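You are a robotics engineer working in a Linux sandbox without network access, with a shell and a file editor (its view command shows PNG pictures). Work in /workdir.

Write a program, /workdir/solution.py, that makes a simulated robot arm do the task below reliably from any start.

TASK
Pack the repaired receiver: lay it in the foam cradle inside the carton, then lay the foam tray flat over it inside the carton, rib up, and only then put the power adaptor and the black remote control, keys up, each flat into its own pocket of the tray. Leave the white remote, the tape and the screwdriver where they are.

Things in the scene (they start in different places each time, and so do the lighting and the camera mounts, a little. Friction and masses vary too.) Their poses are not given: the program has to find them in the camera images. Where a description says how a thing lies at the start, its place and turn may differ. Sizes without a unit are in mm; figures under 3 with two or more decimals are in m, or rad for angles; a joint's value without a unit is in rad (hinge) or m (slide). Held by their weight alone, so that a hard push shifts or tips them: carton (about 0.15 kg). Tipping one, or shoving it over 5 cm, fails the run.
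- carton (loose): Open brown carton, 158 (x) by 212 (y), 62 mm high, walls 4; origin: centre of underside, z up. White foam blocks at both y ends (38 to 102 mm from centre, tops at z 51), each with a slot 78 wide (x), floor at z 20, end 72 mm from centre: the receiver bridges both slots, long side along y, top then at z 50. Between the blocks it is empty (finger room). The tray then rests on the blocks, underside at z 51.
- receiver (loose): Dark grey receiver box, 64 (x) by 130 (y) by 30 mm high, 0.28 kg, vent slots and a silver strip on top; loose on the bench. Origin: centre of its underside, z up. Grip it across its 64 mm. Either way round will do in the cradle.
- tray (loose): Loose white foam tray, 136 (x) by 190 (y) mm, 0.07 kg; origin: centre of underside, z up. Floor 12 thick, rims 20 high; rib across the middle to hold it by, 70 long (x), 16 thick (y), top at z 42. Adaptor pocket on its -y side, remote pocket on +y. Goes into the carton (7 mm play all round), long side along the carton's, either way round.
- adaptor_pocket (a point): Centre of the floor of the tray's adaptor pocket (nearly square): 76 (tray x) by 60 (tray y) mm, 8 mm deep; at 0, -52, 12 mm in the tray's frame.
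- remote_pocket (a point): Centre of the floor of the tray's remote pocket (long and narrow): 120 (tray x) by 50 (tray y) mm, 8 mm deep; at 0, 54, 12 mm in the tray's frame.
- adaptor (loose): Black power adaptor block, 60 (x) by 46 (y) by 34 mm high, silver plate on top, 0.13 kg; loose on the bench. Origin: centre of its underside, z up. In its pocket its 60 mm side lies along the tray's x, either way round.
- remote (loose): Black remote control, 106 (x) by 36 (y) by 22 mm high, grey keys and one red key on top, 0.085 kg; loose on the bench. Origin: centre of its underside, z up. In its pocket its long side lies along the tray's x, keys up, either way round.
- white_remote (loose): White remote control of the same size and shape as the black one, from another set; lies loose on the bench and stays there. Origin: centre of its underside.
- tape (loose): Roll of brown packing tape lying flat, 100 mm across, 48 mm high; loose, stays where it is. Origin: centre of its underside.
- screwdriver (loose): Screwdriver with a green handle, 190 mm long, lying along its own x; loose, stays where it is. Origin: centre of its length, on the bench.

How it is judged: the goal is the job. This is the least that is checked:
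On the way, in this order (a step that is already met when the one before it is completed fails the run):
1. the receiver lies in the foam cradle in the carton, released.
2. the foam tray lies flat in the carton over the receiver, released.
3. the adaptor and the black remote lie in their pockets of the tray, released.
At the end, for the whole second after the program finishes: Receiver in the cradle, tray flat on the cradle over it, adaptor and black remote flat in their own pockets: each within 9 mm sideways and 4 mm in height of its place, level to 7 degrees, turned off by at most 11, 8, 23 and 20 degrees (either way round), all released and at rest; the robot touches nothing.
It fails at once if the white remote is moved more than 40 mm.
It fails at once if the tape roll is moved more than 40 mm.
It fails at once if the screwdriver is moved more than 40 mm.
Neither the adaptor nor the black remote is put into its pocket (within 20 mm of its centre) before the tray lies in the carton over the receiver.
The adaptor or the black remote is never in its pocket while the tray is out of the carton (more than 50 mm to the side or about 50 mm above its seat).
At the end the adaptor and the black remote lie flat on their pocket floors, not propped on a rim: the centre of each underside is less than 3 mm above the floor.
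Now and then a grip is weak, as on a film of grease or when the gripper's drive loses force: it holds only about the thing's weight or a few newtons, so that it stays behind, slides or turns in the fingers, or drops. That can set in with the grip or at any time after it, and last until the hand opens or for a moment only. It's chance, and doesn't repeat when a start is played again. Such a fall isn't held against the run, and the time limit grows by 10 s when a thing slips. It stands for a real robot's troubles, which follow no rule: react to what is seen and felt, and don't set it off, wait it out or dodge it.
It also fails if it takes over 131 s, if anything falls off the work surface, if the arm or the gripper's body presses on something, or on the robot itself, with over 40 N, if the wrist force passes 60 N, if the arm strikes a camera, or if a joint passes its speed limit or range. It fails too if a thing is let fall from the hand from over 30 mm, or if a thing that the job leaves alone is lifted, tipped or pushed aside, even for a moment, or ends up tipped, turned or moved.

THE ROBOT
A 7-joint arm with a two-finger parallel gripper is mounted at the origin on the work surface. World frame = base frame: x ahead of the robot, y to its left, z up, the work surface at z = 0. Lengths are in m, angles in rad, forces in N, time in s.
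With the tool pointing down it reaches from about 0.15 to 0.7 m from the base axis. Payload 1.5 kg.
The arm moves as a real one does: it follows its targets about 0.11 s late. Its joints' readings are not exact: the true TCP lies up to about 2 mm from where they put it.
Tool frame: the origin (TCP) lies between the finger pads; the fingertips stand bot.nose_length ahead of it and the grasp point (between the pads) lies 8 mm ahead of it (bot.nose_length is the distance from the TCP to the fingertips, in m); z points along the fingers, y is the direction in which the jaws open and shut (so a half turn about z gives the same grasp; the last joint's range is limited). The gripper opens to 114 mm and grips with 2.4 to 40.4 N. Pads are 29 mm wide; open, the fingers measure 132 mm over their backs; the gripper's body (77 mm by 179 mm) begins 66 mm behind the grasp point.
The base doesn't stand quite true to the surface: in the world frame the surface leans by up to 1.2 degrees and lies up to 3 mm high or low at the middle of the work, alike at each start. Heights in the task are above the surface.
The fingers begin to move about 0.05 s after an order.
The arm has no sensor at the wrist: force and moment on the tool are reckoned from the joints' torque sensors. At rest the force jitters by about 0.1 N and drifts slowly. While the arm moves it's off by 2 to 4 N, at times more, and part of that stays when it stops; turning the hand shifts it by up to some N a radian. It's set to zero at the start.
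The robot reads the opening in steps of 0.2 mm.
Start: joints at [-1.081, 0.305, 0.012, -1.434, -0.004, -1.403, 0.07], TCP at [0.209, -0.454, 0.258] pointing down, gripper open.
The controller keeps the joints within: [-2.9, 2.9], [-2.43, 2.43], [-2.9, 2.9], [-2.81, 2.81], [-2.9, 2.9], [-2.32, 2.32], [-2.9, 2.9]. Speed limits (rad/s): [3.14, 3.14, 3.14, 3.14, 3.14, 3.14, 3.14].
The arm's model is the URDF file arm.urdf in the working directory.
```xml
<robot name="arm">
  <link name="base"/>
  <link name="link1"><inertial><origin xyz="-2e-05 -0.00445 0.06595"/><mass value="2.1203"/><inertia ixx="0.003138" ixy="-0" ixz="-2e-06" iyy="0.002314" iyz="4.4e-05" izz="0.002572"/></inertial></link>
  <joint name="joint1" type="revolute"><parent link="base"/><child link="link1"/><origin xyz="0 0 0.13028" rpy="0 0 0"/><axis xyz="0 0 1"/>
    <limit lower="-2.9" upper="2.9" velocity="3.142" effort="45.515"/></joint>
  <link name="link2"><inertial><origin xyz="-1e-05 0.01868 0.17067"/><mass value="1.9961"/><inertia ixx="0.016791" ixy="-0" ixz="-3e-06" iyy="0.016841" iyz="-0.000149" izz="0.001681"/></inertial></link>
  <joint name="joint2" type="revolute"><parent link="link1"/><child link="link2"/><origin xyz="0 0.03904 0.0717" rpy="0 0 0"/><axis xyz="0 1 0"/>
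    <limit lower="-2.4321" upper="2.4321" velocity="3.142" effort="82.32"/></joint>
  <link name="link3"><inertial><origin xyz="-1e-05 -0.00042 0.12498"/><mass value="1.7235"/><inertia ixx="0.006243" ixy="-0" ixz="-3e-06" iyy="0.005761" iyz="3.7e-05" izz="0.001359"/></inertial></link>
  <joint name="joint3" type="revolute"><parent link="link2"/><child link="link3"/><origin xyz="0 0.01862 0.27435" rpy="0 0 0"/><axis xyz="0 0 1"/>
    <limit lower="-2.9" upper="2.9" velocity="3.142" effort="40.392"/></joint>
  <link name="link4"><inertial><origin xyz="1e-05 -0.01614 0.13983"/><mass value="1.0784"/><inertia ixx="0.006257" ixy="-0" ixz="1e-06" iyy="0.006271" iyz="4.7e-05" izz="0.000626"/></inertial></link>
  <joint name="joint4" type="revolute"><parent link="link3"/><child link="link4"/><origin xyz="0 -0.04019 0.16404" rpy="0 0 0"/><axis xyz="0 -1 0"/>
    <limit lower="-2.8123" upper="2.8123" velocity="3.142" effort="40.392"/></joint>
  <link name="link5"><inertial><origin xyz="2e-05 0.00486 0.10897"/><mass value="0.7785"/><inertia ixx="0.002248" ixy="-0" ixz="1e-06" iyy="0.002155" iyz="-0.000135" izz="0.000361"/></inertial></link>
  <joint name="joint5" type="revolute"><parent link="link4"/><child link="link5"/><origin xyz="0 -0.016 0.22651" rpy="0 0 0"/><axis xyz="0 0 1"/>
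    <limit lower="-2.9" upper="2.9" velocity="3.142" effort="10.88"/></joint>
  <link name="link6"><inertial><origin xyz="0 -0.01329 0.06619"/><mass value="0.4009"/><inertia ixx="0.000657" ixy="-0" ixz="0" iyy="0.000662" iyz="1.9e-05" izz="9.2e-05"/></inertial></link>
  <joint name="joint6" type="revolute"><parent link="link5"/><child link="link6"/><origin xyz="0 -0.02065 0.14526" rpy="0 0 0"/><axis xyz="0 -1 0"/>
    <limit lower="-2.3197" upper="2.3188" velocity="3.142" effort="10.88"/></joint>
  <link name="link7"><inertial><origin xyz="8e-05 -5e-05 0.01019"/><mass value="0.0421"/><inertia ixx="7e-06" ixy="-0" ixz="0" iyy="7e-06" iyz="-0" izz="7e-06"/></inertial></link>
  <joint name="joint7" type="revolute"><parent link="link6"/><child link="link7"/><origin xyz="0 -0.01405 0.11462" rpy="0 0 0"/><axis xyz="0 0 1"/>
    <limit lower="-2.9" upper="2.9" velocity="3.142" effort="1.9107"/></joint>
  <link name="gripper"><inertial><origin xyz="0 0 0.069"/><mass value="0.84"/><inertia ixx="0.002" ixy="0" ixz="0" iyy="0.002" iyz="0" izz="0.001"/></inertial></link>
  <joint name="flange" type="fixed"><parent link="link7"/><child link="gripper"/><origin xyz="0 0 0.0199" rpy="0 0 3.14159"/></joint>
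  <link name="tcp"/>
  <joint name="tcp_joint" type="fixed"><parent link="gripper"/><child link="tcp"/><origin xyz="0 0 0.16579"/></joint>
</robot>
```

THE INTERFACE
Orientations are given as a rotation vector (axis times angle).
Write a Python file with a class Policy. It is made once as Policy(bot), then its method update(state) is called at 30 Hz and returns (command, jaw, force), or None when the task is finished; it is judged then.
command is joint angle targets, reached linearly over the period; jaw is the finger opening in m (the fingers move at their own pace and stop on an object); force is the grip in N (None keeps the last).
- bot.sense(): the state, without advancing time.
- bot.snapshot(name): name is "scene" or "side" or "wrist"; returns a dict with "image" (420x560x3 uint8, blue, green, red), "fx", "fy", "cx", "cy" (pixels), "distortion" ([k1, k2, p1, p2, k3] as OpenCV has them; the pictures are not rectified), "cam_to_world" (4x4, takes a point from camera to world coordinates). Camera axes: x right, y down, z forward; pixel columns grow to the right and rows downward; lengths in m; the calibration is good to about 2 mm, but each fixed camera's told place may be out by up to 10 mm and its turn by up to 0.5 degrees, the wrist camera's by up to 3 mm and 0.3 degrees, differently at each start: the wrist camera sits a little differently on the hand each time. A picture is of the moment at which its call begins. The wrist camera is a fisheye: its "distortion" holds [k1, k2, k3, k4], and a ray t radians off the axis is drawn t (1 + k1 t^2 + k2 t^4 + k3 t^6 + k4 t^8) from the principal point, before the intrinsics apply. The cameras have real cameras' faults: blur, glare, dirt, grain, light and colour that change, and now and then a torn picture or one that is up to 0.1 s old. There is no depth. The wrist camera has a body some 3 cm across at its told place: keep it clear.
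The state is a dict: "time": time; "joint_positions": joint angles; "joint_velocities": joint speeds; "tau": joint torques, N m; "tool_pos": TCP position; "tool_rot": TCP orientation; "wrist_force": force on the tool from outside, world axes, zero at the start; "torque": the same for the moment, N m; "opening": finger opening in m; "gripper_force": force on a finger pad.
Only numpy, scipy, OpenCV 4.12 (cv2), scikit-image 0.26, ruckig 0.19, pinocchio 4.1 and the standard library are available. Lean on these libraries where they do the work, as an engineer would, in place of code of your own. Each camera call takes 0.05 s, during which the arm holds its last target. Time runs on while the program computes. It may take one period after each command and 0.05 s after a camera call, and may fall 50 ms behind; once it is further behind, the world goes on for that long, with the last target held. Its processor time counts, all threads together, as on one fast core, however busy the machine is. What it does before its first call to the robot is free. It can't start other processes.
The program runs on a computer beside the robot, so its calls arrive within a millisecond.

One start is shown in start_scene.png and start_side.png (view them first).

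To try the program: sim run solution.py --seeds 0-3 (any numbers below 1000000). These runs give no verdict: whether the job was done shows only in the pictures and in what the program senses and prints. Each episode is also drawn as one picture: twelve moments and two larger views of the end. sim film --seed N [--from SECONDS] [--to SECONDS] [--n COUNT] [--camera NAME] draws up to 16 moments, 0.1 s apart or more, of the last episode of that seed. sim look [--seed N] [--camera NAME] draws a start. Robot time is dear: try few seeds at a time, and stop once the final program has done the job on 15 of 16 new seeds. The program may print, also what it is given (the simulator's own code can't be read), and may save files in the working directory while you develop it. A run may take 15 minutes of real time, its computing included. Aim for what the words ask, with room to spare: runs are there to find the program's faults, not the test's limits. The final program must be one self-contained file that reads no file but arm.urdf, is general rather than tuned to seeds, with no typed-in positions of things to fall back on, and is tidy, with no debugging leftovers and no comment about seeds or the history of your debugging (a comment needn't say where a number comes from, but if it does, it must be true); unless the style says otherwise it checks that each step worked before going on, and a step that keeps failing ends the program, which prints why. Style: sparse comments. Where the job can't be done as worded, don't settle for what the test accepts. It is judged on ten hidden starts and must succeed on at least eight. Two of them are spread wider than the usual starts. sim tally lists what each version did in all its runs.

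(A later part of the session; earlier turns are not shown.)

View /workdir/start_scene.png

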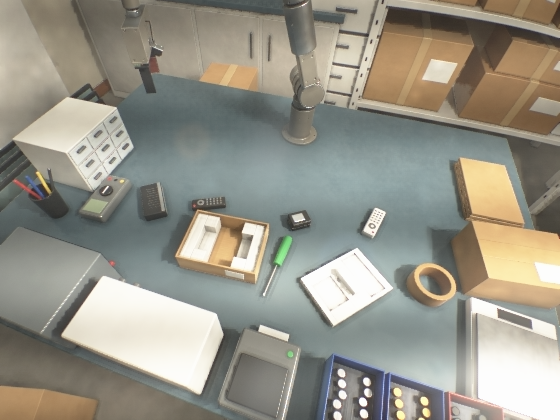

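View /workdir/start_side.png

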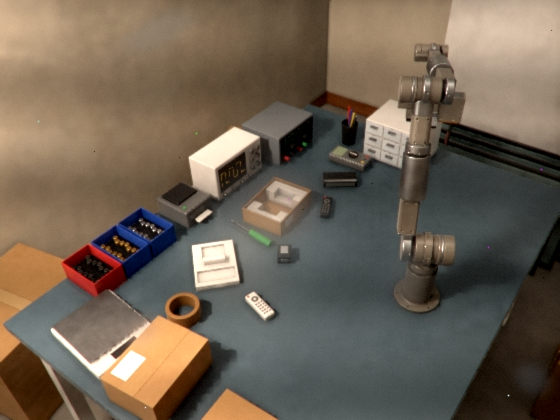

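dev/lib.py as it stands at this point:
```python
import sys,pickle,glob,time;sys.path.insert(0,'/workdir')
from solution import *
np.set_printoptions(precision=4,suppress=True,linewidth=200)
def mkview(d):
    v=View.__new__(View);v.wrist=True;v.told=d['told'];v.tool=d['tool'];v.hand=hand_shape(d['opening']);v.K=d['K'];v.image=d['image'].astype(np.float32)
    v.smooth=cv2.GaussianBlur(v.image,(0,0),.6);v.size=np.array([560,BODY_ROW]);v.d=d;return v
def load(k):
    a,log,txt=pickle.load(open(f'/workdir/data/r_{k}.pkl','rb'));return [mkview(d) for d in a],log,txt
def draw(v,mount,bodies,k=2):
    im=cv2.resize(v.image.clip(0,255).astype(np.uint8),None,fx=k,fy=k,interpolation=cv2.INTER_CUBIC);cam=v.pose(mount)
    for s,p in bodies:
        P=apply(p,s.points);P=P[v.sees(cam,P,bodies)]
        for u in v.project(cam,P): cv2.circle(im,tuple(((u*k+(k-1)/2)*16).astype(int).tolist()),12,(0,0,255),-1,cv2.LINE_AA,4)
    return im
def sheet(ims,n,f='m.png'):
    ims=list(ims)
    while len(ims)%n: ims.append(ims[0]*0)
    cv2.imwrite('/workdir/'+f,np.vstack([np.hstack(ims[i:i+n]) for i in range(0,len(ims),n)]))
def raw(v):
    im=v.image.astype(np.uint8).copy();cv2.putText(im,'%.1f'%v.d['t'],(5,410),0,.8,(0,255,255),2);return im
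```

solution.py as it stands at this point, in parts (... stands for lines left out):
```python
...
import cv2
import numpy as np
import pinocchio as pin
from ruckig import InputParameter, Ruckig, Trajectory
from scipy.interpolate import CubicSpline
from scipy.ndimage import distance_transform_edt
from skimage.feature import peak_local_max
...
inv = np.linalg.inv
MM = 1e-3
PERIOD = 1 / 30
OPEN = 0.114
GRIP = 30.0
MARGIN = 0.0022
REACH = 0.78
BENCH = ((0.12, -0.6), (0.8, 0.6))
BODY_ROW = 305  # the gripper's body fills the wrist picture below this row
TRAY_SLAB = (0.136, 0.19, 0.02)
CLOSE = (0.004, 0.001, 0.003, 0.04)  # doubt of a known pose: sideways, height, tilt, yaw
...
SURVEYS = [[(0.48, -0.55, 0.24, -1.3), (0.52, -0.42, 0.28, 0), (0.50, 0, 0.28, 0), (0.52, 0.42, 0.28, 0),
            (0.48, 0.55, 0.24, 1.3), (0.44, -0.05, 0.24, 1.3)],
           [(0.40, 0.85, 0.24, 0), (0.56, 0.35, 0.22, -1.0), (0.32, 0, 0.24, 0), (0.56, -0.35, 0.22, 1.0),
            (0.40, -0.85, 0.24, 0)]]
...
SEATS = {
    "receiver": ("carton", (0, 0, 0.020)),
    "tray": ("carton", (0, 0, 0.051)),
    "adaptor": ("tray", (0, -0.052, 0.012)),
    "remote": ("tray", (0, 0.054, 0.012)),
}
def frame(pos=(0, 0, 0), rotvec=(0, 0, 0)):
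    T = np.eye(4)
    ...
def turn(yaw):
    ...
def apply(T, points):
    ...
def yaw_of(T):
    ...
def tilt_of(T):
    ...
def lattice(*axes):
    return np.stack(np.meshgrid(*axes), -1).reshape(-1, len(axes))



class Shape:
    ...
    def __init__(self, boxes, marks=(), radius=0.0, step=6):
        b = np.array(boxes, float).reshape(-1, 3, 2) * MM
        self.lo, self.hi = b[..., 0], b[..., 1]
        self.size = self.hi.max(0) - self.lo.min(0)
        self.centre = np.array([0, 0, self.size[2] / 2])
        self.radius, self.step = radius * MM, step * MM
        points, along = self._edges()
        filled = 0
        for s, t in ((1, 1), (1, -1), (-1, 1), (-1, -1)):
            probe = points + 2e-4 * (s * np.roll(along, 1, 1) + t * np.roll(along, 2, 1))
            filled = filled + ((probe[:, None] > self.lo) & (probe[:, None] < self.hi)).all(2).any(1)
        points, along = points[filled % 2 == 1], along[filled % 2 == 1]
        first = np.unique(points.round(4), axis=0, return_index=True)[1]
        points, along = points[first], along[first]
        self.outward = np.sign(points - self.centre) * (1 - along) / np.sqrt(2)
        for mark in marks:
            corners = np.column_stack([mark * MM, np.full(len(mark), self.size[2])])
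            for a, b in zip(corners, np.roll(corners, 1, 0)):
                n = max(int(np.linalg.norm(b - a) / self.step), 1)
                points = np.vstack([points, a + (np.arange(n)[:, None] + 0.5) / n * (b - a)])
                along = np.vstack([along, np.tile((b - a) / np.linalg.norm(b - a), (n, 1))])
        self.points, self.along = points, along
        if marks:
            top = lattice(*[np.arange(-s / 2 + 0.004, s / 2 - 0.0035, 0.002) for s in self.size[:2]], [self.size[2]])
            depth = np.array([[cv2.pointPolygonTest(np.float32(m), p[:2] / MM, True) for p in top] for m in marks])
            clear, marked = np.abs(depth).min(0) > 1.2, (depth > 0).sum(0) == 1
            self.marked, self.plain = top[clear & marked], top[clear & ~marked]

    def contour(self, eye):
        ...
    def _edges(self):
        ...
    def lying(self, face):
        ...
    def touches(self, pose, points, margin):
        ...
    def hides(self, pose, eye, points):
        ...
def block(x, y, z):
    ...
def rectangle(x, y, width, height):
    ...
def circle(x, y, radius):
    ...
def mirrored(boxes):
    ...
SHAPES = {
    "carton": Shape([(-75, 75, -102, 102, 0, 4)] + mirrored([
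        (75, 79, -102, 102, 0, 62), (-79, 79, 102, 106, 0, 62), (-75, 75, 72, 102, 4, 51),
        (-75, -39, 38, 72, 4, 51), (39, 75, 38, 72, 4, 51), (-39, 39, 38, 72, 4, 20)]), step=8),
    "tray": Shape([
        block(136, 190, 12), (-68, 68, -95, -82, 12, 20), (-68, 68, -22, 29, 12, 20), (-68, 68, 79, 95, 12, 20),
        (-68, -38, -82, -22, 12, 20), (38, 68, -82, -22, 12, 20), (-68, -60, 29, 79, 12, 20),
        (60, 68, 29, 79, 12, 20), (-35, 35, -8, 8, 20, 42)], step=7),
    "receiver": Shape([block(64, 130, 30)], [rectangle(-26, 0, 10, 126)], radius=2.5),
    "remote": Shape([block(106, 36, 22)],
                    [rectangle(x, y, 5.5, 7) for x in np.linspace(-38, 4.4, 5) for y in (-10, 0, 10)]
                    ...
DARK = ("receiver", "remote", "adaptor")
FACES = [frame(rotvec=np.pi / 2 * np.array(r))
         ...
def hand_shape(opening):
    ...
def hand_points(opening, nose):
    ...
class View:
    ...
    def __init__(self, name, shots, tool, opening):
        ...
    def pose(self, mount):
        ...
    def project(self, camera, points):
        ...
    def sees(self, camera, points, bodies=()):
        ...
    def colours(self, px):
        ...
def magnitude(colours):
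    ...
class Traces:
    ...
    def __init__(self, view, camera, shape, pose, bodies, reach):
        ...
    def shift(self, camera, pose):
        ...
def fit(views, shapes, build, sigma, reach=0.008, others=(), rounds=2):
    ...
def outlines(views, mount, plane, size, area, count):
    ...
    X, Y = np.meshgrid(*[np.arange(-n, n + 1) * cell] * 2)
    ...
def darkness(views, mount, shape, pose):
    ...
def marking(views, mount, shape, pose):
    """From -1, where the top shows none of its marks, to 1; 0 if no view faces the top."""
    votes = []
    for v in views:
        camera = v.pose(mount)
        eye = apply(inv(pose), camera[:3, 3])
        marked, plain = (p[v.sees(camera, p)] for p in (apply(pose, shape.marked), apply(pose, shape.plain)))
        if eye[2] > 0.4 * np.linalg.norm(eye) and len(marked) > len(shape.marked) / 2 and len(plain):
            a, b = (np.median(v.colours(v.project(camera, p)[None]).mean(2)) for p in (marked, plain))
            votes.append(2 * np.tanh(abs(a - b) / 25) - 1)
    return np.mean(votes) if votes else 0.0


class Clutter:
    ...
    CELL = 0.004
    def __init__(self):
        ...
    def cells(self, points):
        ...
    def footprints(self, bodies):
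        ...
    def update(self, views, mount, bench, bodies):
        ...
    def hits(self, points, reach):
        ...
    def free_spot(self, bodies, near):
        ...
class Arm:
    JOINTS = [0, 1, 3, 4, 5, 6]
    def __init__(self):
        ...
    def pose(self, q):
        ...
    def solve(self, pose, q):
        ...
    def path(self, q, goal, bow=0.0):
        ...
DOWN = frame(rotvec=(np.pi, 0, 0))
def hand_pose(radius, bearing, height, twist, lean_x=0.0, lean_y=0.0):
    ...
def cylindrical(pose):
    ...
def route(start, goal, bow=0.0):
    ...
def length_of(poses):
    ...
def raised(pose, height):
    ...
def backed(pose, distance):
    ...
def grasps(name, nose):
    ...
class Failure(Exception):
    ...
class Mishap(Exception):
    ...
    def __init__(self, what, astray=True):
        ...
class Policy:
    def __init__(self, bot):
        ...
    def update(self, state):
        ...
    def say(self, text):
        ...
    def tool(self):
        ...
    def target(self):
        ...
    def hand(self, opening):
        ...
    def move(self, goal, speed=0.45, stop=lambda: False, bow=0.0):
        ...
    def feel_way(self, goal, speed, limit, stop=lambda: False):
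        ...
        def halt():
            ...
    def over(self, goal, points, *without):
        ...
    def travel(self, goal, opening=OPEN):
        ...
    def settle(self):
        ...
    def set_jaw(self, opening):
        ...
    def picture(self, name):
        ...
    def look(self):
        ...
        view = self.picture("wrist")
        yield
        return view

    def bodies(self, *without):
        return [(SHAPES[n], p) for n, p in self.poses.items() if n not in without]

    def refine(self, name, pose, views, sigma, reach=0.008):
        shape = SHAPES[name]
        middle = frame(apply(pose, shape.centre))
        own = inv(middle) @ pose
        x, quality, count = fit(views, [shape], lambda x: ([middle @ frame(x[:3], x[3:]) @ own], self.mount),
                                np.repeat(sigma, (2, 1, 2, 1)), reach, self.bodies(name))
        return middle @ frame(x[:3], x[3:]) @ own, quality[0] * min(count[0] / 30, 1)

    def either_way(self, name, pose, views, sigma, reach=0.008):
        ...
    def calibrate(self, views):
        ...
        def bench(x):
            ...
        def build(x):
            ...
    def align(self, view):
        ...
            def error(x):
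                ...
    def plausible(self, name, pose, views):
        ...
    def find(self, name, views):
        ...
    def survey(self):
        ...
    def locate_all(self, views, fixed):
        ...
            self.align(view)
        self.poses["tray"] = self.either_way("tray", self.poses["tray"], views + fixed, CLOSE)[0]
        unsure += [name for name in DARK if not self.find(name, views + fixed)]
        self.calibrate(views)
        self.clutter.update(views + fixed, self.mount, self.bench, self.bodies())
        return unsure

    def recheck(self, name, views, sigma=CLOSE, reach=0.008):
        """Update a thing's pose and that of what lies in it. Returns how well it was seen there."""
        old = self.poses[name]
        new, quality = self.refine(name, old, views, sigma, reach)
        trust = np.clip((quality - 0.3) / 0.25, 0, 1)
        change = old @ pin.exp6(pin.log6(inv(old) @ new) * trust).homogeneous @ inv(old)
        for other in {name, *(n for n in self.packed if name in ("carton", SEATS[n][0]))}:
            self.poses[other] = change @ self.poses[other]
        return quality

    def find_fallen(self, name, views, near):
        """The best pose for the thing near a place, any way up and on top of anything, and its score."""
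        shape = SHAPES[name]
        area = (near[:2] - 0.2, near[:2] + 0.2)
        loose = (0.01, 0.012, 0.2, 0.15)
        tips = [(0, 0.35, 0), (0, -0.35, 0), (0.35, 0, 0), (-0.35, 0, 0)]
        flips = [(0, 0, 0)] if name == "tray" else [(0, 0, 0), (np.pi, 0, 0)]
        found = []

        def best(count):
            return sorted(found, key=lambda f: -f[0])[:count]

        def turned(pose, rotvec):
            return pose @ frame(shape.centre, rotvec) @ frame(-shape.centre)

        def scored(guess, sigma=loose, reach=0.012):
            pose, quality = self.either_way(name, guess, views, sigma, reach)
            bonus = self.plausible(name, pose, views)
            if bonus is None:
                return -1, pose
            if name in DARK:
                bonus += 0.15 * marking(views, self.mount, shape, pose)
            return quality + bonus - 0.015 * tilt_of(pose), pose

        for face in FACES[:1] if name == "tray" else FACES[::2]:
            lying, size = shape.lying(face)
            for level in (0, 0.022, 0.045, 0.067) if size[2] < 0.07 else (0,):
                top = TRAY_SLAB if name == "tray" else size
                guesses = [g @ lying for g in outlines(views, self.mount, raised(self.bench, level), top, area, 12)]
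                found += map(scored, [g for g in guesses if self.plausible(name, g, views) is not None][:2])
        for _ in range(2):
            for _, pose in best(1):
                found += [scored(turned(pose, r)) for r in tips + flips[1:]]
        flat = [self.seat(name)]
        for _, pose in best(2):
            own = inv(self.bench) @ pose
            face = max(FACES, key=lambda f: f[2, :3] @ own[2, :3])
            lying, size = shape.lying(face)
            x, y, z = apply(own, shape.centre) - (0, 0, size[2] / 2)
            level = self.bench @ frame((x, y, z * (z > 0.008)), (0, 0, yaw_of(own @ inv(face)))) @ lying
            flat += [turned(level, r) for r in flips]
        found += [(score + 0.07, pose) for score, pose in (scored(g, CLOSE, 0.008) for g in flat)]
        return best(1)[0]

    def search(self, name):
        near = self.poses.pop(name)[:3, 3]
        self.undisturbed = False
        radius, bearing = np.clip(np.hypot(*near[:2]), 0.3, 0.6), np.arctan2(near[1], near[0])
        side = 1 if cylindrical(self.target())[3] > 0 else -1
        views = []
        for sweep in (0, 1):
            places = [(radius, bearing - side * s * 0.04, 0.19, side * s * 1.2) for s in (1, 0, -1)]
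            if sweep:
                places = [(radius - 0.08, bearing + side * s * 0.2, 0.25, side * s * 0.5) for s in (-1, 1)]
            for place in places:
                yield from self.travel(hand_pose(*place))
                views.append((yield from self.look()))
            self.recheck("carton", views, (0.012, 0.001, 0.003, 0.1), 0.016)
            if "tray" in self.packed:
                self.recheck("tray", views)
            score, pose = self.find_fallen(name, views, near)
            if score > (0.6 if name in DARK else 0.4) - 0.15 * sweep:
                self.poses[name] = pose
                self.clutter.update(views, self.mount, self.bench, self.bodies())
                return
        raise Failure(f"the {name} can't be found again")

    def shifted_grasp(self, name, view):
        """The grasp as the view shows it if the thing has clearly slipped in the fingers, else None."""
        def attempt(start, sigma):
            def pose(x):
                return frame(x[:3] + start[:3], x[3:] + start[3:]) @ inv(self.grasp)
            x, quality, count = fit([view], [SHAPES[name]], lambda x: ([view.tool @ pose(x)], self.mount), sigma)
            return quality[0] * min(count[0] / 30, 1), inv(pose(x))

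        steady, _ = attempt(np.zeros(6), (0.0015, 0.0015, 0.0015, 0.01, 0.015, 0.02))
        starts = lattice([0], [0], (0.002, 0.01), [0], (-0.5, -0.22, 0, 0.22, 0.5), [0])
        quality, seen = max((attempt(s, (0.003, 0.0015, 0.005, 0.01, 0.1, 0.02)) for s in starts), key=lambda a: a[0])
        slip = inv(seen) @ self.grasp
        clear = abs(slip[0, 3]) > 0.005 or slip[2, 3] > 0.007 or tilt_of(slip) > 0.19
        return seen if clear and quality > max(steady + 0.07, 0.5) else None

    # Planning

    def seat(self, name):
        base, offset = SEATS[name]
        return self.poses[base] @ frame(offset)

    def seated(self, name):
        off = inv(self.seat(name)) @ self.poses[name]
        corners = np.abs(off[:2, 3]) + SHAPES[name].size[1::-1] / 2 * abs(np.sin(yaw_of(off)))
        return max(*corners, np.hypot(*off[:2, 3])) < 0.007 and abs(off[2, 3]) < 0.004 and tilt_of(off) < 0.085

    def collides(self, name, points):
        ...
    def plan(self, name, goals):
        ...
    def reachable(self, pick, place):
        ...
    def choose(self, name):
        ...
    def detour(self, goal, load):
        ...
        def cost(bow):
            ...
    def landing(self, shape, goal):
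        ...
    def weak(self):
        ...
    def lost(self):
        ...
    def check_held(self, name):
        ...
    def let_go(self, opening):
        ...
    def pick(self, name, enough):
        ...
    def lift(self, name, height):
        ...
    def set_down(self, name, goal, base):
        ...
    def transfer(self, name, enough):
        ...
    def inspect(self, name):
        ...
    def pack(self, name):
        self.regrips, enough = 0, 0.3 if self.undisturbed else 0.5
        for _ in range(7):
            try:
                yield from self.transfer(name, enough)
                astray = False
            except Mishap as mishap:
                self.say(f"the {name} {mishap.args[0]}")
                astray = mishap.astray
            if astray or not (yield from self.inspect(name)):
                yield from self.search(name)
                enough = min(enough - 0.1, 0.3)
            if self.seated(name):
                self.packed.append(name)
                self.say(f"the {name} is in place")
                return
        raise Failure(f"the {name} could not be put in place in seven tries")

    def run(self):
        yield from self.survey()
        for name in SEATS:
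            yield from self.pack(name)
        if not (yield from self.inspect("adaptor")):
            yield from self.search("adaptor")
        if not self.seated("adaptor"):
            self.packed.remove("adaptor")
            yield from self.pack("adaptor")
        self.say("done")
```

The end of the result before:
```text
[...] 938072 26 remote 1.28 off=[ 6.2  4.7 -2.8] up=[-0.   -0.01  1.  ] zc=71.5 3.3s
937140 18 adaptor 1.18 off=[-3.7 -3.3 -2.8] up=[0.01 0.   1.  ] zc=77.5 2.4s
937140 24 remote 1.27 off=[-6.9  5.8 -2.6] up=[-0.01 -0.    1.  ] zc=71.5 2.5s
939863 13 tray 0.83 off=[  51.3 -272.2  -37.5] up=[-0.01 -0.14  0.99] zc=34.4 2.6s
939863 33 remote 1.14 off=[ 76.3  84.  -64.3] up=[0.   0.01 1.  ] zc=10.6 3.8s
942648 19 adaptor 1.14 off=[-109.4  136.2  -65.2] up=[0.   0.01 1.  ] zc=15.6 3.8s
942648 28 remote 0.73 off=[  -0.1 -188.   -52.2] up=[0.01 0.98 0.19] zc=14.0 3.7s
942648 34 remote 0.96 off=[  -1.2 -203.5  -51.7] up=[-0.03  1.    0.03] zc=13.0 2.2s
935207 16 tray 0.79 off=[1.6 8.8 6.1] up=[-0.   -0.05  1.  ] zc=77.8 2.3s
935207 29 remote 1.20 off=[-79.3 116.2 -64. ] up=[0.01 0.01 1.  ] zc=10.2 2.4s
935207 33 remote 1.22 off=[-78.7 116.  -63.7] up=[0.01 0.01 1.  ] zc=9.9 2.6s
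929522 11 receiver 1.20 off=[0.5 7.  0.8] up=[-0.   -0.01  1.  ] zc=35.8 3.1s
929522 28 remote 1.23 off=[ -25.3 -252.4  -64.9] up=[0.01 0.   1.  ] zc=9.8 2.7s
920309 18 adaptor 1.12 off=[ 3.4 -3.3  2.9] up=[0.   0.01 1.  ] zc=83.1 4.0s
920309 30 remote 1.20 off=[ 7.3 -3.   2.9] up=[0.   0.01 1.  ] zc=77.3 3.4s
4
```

```bash
cd /workdir && cat > dev/t13.py <<'EOF'
from lib import *
V,log,txt=load(927705)
v=V[36];C=inv(v.tool)@v.told;print(C,v.K)
for h in (.19,.24):
  T=hand_pose(.5,0,h,0);cam=T@C;print('cam',cam[:3,3],cam[:3,2])
  for x in np.arange(.3,.85,.05): print(round(x,2),[v.project(cam,np.array([x,y,.02])).round() for y in (0,.1,.2)])
EOF
python3 -c "import sys;sys.path.insert(0,'dev');exec(open('dev/t13.py').read())"
```

```text
[[ 0.0006 -0.959  -0.2833  0.081 ]
 [ 1.      0.0005  0.0003  0.0002]
 [-0.0001 -0.2833  0.959  -0.146 ]
 [ 0.      0.      0.      1.    ]] [[207.4188   0.     279.5   ]
 [  0.     207.9    209.5   ]
 [  0.       0.       1.    ]]
cam [ 0.581  -0.0002  0.336 ] [-0.2833 -0.0003 -0.959 ]
0.3 [array([279., 307.]), array([225., 307.]), array([171., 307.])]
0.35 [array([279., 284.]), array([223., 284.]), array([167., 284.])]
0.4 [array([279., 259.]), array([221., 259.]), array([162., 259.])]
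0.45 [array([279., 232.]), array([218., 232.]), array([157., 232.])]
0.5 [array([279., 202.]), array([216., 202.]), array([152., 202.])]
0.55 [array([279., 170.]), array([213., 170.]), array([146., 170.])]
0.6 [array([279., 134.]), array([210., 134.]), array([140., 134.])]
0.65 [array([279.,  95.]), array([206.,  95.]), array([133.,  95.])]
0.7 [array([279.,  52.]), array([202.,  52.]), array([125.,  52.])]
0.75 [array([279.,   5.]), array([198.,   4.]), array([117.,   4.])]
0.8 [array([279., -49.]), array([193., -49.]), array([107., -49.])]
cam [ 0.581  -0.0002  0.386 ] [-0.2833 -0.0003 -0.959 ]
0.3 [array([279., 290.]), array([231., 290.]), array([183., 290.])]
0.35 [array([279., 268.]), array([230., 268.]), array([180., 268.])]
0.4 [array([279., 246.]), array([228., 246.]), array([176., 246.])]
0.45 [array([279., 221.]), array([226., 221.]), array([172., 221.])]
0.5 [array([279., 195.]), array([224., 195.]), array([168., 195.])]
0.55 [array([279., 167.]), array([222., 167.]), array([164., 167.])]
0.6 [array([279., 136.]), array([219., 136.]), array([159., 136.])]
0.65 [array([279., 103.]), array([217., 103.]), array([154., 103.])]
0.7 [array([279.,  67.]), array([214.,  67.]), array([149.,  67.])]
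0.75 [array([279.,  27.]), array([211.,  27.]), array([143.,  27.])]
0.8 [array([279., -16.]), array([208., -16.]), array([136., -16.])]
```

```bash
cd /workdir && cp solution.py dev/sol_v8.py && python3 - <<'EOF'
s=open('solution.py').read()
def rep(a,b):
    global s
    assert s.count(a)==1,a
    s=s.replace(a,b)
rep("reshape(-1, len(axes))\n\n\n\n","reshape(-1, len(axes))\n\n\n")
rep("""        self.points, self.along = points, along
        if marks:
""","""        self.points, self.along = points, along
        self.bare = Shape(boxes, (), radius, step) if marks else self
        if marks:
""")
rep("""    def refine(self, name, pose, views, sigma, reach=0.008):
        shape = SHAPES[name]
""","""    def refine(self, name, pose, views, sigma, reach=0.008, bare=False):
        shape = SHAPES[name].bare if bare else SHAPES[name]
""")
rep("eye[2] > 0.4 * np","eye[2] > 0.25 * np")
rep('''    def recheck(self, name, views, sigma=CLOSE, reach=0.008):''','''    def recheck(self, name, views, sigma=CLOSE, reach=0.008, shifts=(0,)):''')
rep('''        new, quality = self.refine(name, old, views, sigma, reach)
''','''        tries = [self.refine(name, old @ frame(s), views, sigma, reach) for s in lattice(shifts, shifts, [0])]
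        new, quality = max(tries, key=lambda found: found[1])
''')
a=s.index("    def find_fallen(");b=s.index("    def shifted_grasp(")
s=s[:a]+'''    def find_fallen(self, name, views, near):
        """The best pose for the thing near a place, any way up and on top of anything, and its score."""
        shape = SHAPES[name]
        faces = FACES[::2] if name in DARK else FACES[:1]
        halves = np.vstack([np.zeros(3), np.pi * np.eye(3)[0 if name in DARK else 2:]])

        def turned(pose, rotvec):
            return pose @ frame(shape.centre, rotvec) @ frame(-shape.centre)

        def scored(guess, sigma=(0.01, 0.012, 0.2, 0.15), reach=0.012, bare=True):
            pose, quality = self.refine(name, guess, views, sigma, reach, bare)
            bonus = self.plausible(name, pose, views)
            if bonus is None:
                return -1, pose
            if name in DARK and not bare:
                bonus += 0.15 * marking(views, self.mount, shape, pose)
            sunk = -apply(inv(self.bench) @ pose, shape.points)[:, 2].min()
            return quality + bonus - 20 * max(sunk - 0.004, 0), pose

        def best(found, count):
            poses = []
            for _, pose in sorted(found, key=lambda f: -f[0]):
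                gaps = (inv(p) @ pose for p in poses)
                if all(np.linalg.norm(apply(g, shape.centre) - shape.centre) > 0.006 or g.diagonal().__abs__().min() < 0.99
                       for g in gaps):
                    poses.append(pose)
            return poses[:count]

        def flattened(pose):
            own = inv(self.bench) @ pose
            face = max(FACES, key=lambda f: f[2, :3] @ own[2, :3])
            lying, size = shape.lying(face)
            x, y, z = apply(own, shape.centre) - (0, 0, size[2] / 2)
            return self.bench @ frame((x, y, z * (z > 0.008)), (0, 0, yaw_of(own @ inv(face)))) @ lying

        boxes = []
        for face in faces:
            lying, size = shape.lying(face)
            for level in (0, 0.022, 0.045, 0.068) if size[2] < 0.07 else (0,):
                guesses = outlines(views, self.mount, raised(self.bench, level), size if name in DARK else TRAY_SLAB,
                                   (near[:2] - 0.2, near[:2] + 0.2), 12)
                guesses = [g @ lying for g in guesses if self.plausible(name, g @ lying, views) is not None]
                boxes += map(scored, guesses[:3])
        tips = np.vstack([np.eye(3)[:2], -np.eye(3)[:2]])
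        for angle in (0.35, np.pi / 2, 0.35) if name in DARK else (0.35, 0.35):
            boxes += [scored(turned(pose, angle * tip)) for pose in best(boxes, 2) for tip in tips]
        found = []
        for pose in best(boxes, 3):
            found += [scored(turned(pose, r), (0.003, 0.003, 0.05, 0.04), 0.006, False) for r in halves]
        flat = [turned(p, r) for p in map(flattened, best(found, 2)) for r in halves]
        flat += [turned(self.seat(name), r) for r in halves[[0, -1]]]
        found += [(score + 0.07, pose) for score, pose in (scored(p, CLOSE, 0.008, False) for p in flat)]
        return max(found, key=lambda f: f[0] - 0.015 * tilt_of(f[1]))

    def search(self, name):
        near = self.poses.pop(name)[:3, 3]
        self.packed = [n for n in self.packed if n != name]
        self.undisturbed = False
        sure, fair = (1.0, 0.55) if name in DARK else (0.6, 0.3)
        views = []
        for oblique in (False, True):
            radius, bearing = np.clip(np.hypot(*near[:2]), 0.3, 0.62), np.arctan2(near[1], near[0])
            side = 1 if cylindrical(self.target())[3] > 0 else -1
            places = [(radius, bearing - side * s * 0.04, 0.19, side * s * 1.2) for s in (1, 0, -1)]
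            if oblique:
                places = [(max(radius - back, 0.22), bearing + side * s * 0.17 / radius, 0.2, side * s * 0.3)
                          for back, s in ((0, 1), (0.2, 0), (0, -1))]
            for place in places:
                yield from self.travel(hand_pose(*place))
                views.append((yield from self.look()))
            self.recheck("carton", views, (0.012, 0.001, 0.003, 0.1), 0.016, (-0.025, 0, 0.025))
            if "tray" in self.packed:
                self.recheck("tray", views)
            score, pose = self.find_fallen(name, views, near)
            if score > (fair if oblique else sure):
                self.poses[name] = pose
                self.clutter.update(views, self.mount, self.bench, self.bodies())
                return
            if score > fair:
                near = pose[:3, 3]
        raise Failure(f"the {name} can't be found again")

'''+s[b:]
rep('''        clear = abs(slip[0, 3]) > 0.005 or slip[2, 3] > 0.007 or tilt_of(slip) > 0.19
''','''        # Only a shift across the camera's line of sight is measured well.
        clear = abs(slip[0, 3] + 0.55 * slip[2, 3]) > 0.0033 or tilt_of(slip) > 0.21
''')
rep("abs(off[2, 3]) < 0.004 and","-0.006 < off[2, 3] < 0.0035 and")
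rep('''        if not self.seated("adaptor"):
            self.packed.remove("adaptor")
''','''        if not self.seated("adaptor"):
''')
rep('''        self.regrips, enough = 0, 0.3 if''','''        self.packed = [n for n in self.packed if n != name]
        self.regrips, enough = 0, 0.3 if''')
open('solution.py','w').write(s)
EOF
python3 -c "import sys;sys.path.insert(0,'dev');exec(open('dev/t12.py').read())"
```

View /workdir/m.png

```text
927705 16 tray 0.38 off=[ 69.7 170.9  14.3] up=[0.   0.01 1.  ] zc=86.0 3.7s
927705 31 remote 0.78 off=[-153.   -70.9   -5.2] up=[-1.   -0.04  0.09] zc=59.4 3.1s
927705 35 remote 0.88 off=[-177.1 -105.1  -43.1] up=[-0.01  0.   -1.  ] zc=9.9 2.4s
927705 39 remote 0.89 off=[-176.6 -107.5  -41.8] up=[-0.01  0.   -1.  ] zc=10.2 2.6s
927705 43 remote 0.88 off=[-177.7 -110.5  -40.4] up=[-0.1  -0.05 -0.99] zc=11.3 2.5s
927705 47 remote 0.88 off=[-176.7 -111.6  -41. ] up=[ 0.01 -0.   -1.  ] zc=10.4 2.4s
941910 14 receiver 1.21 off=[-0.6  0.4  0.3] up=[-0.01 -0.01  1.  ] zc=35.3 4.1s
941910 20 tray 0.81 off=[ 1.  -1.5  0.2] up=[0.01 0.01 1.  ] zc=71.9 2.4s
941910 25 adaptor 0.96 off=[-102.4 -126.7  -40.5] up=[ 0.    1.   -0.01] zc=22.2 2.5s
941910 29 adaptor 0.92 off=[-108.  -118.9  -41.3] up=[-0.01 -1.   -0.01] zc=22.2 4.2s
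941910 36 adaptor 1.00 off=[  3.6 -12.2  29.6] up=[ 0.01 -0.01 -1.  ] zc=76.2 3.7s
941910 43 adaptor 0.92 off=[-295.5 -175.4  -39.1] up=[ 0.01 -1.    0.01] zc=23.0 4.5s
926747 18 adaptor 1.24 off=[ 4.3  4.  -3.2] up=[-0.   -0.01  1.  ] zc=76.9 3.7s
926747 28 remote 1.17 off=[ 0.4 14.5  2.5] up=[ 0.05 -0.17  0.99] zc=76.7 3.6s
926747 32 remote 1.15 off=[47.8  4.3 -3.7] up=[-0.   -0.01  1.  ] zc=70.9 3.7s
926747 38 remote 1.09 off=[3.7 2.6 1.5] up=[-0.   -0.01  1.  ] zc=75.8 2.3s
926747 44 remote 1.08 off=[2.4 2.5 1.5] up=[-0.   -0.01  1.  ] zc=76.1 3.1s
952564 13 tray 0.78 off=[ 66.3 350.6 -38.1] up=[0.18 0.   0.98] zc=33.6 3.3s
952564 24 adaptor 1.24 off=[ -31.9 -306.5  -63.1] up=[ 0.01 -0.    1.  ] zc=16.4 2.7s
952564 30 adaptor 1.22 off=[-0.3 -0.5 -0.8] up=[0.01 0.01 1.  ] zc=78.9 2.6s
954957 9 receiver 1.13 off=[  8.5 -21.6  12.4] up=[-0.04  0.47  0.88] zc=45.7 3.2s
954957 26 remote 1.14 off=[ 9.3 -2.2  3.2] up=[ 0.12 -0.02  0.99] zc=78.3 3.9s
938072 10 receiver 1.22 off=[-2.  -2.  -2.3] up=[-0.   -0.01  1.  ] zc=32.7 4.9s
938072 26 remote 1.28 off=[ 6.2  4.7 -2.8] up=[-0.   -0.01  1.  ] zc=71.6 3.6s
937140 18 adaptor 1.18 off=[-3.7 -3.3 -3. ] up=[0.01 0.   1.  ] zc=77.3 2.5s
937140 24 remote 1.27 off=[-6.9  5.8 -2.7] up=[-0.01 -0.    1.  ] zc=71.4 2.3s
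939863 13 tray 0.84 off=[  51.4 -272.2  -37.5] up=[-0.01 -0.14  0.99] zc=34.4 2.9s
939863 33 remote 1.14 off=[ 76.3  84.  -64.4] up=[0.   0.01 1.  ] zc=10.6 4.0s
942648 19 adaptor 1.14 off=[-109.4  136.2  -65.2] up=[0.   0.01 1.  ] zc=15.6 4.0s
942648 28 remote 0.77 off=[   1.8 -202.6  -50. ] up=[ 0.05  0.98 -0.2 ] zc=12.0 3.9s
942648 34 remote 0.95 off=[  -0.4 -203.2  -47.2] up=[ 0.    1.   -0.01] zc=17.1 2.3s
935207 16 tray 0.79 off=[1.6 8.8 6.3] up=[-0.   -0.05  1.  ] zc=78.1 3.3s
935207 29 remote 1.20 off=[-79.3 116.2 -64. ] up=[0.01 0.01 1.  ] zc=10.2 3.8s
935207 33 remote 1.22 off=[-78.7 116.  -63.7] up=[0.01 0.01 1.  ] zc=9.9 3.4s
929522 11 receiver 1.20 off=[0.5 6.9 0.8] up=[-0.   -0.01  1.  ] zc=35.8 4.2s
929522 28 remote 1.23 off=[ -25.3 -252.4  -64.9] up=[0.01 0.   1.  ] zc=9.8 3.4s
920309 18 adaptor 1.13 off=[ 3.2 -8.3  2.9] up=[ 0.04 -0.13  0.99] zc=82.9 4.3s
920309 30 remote 1.20 off=[ 7.3 -3.   2.9] up=[0.   0.01 1.  ] zc=77.3 3.6s
```

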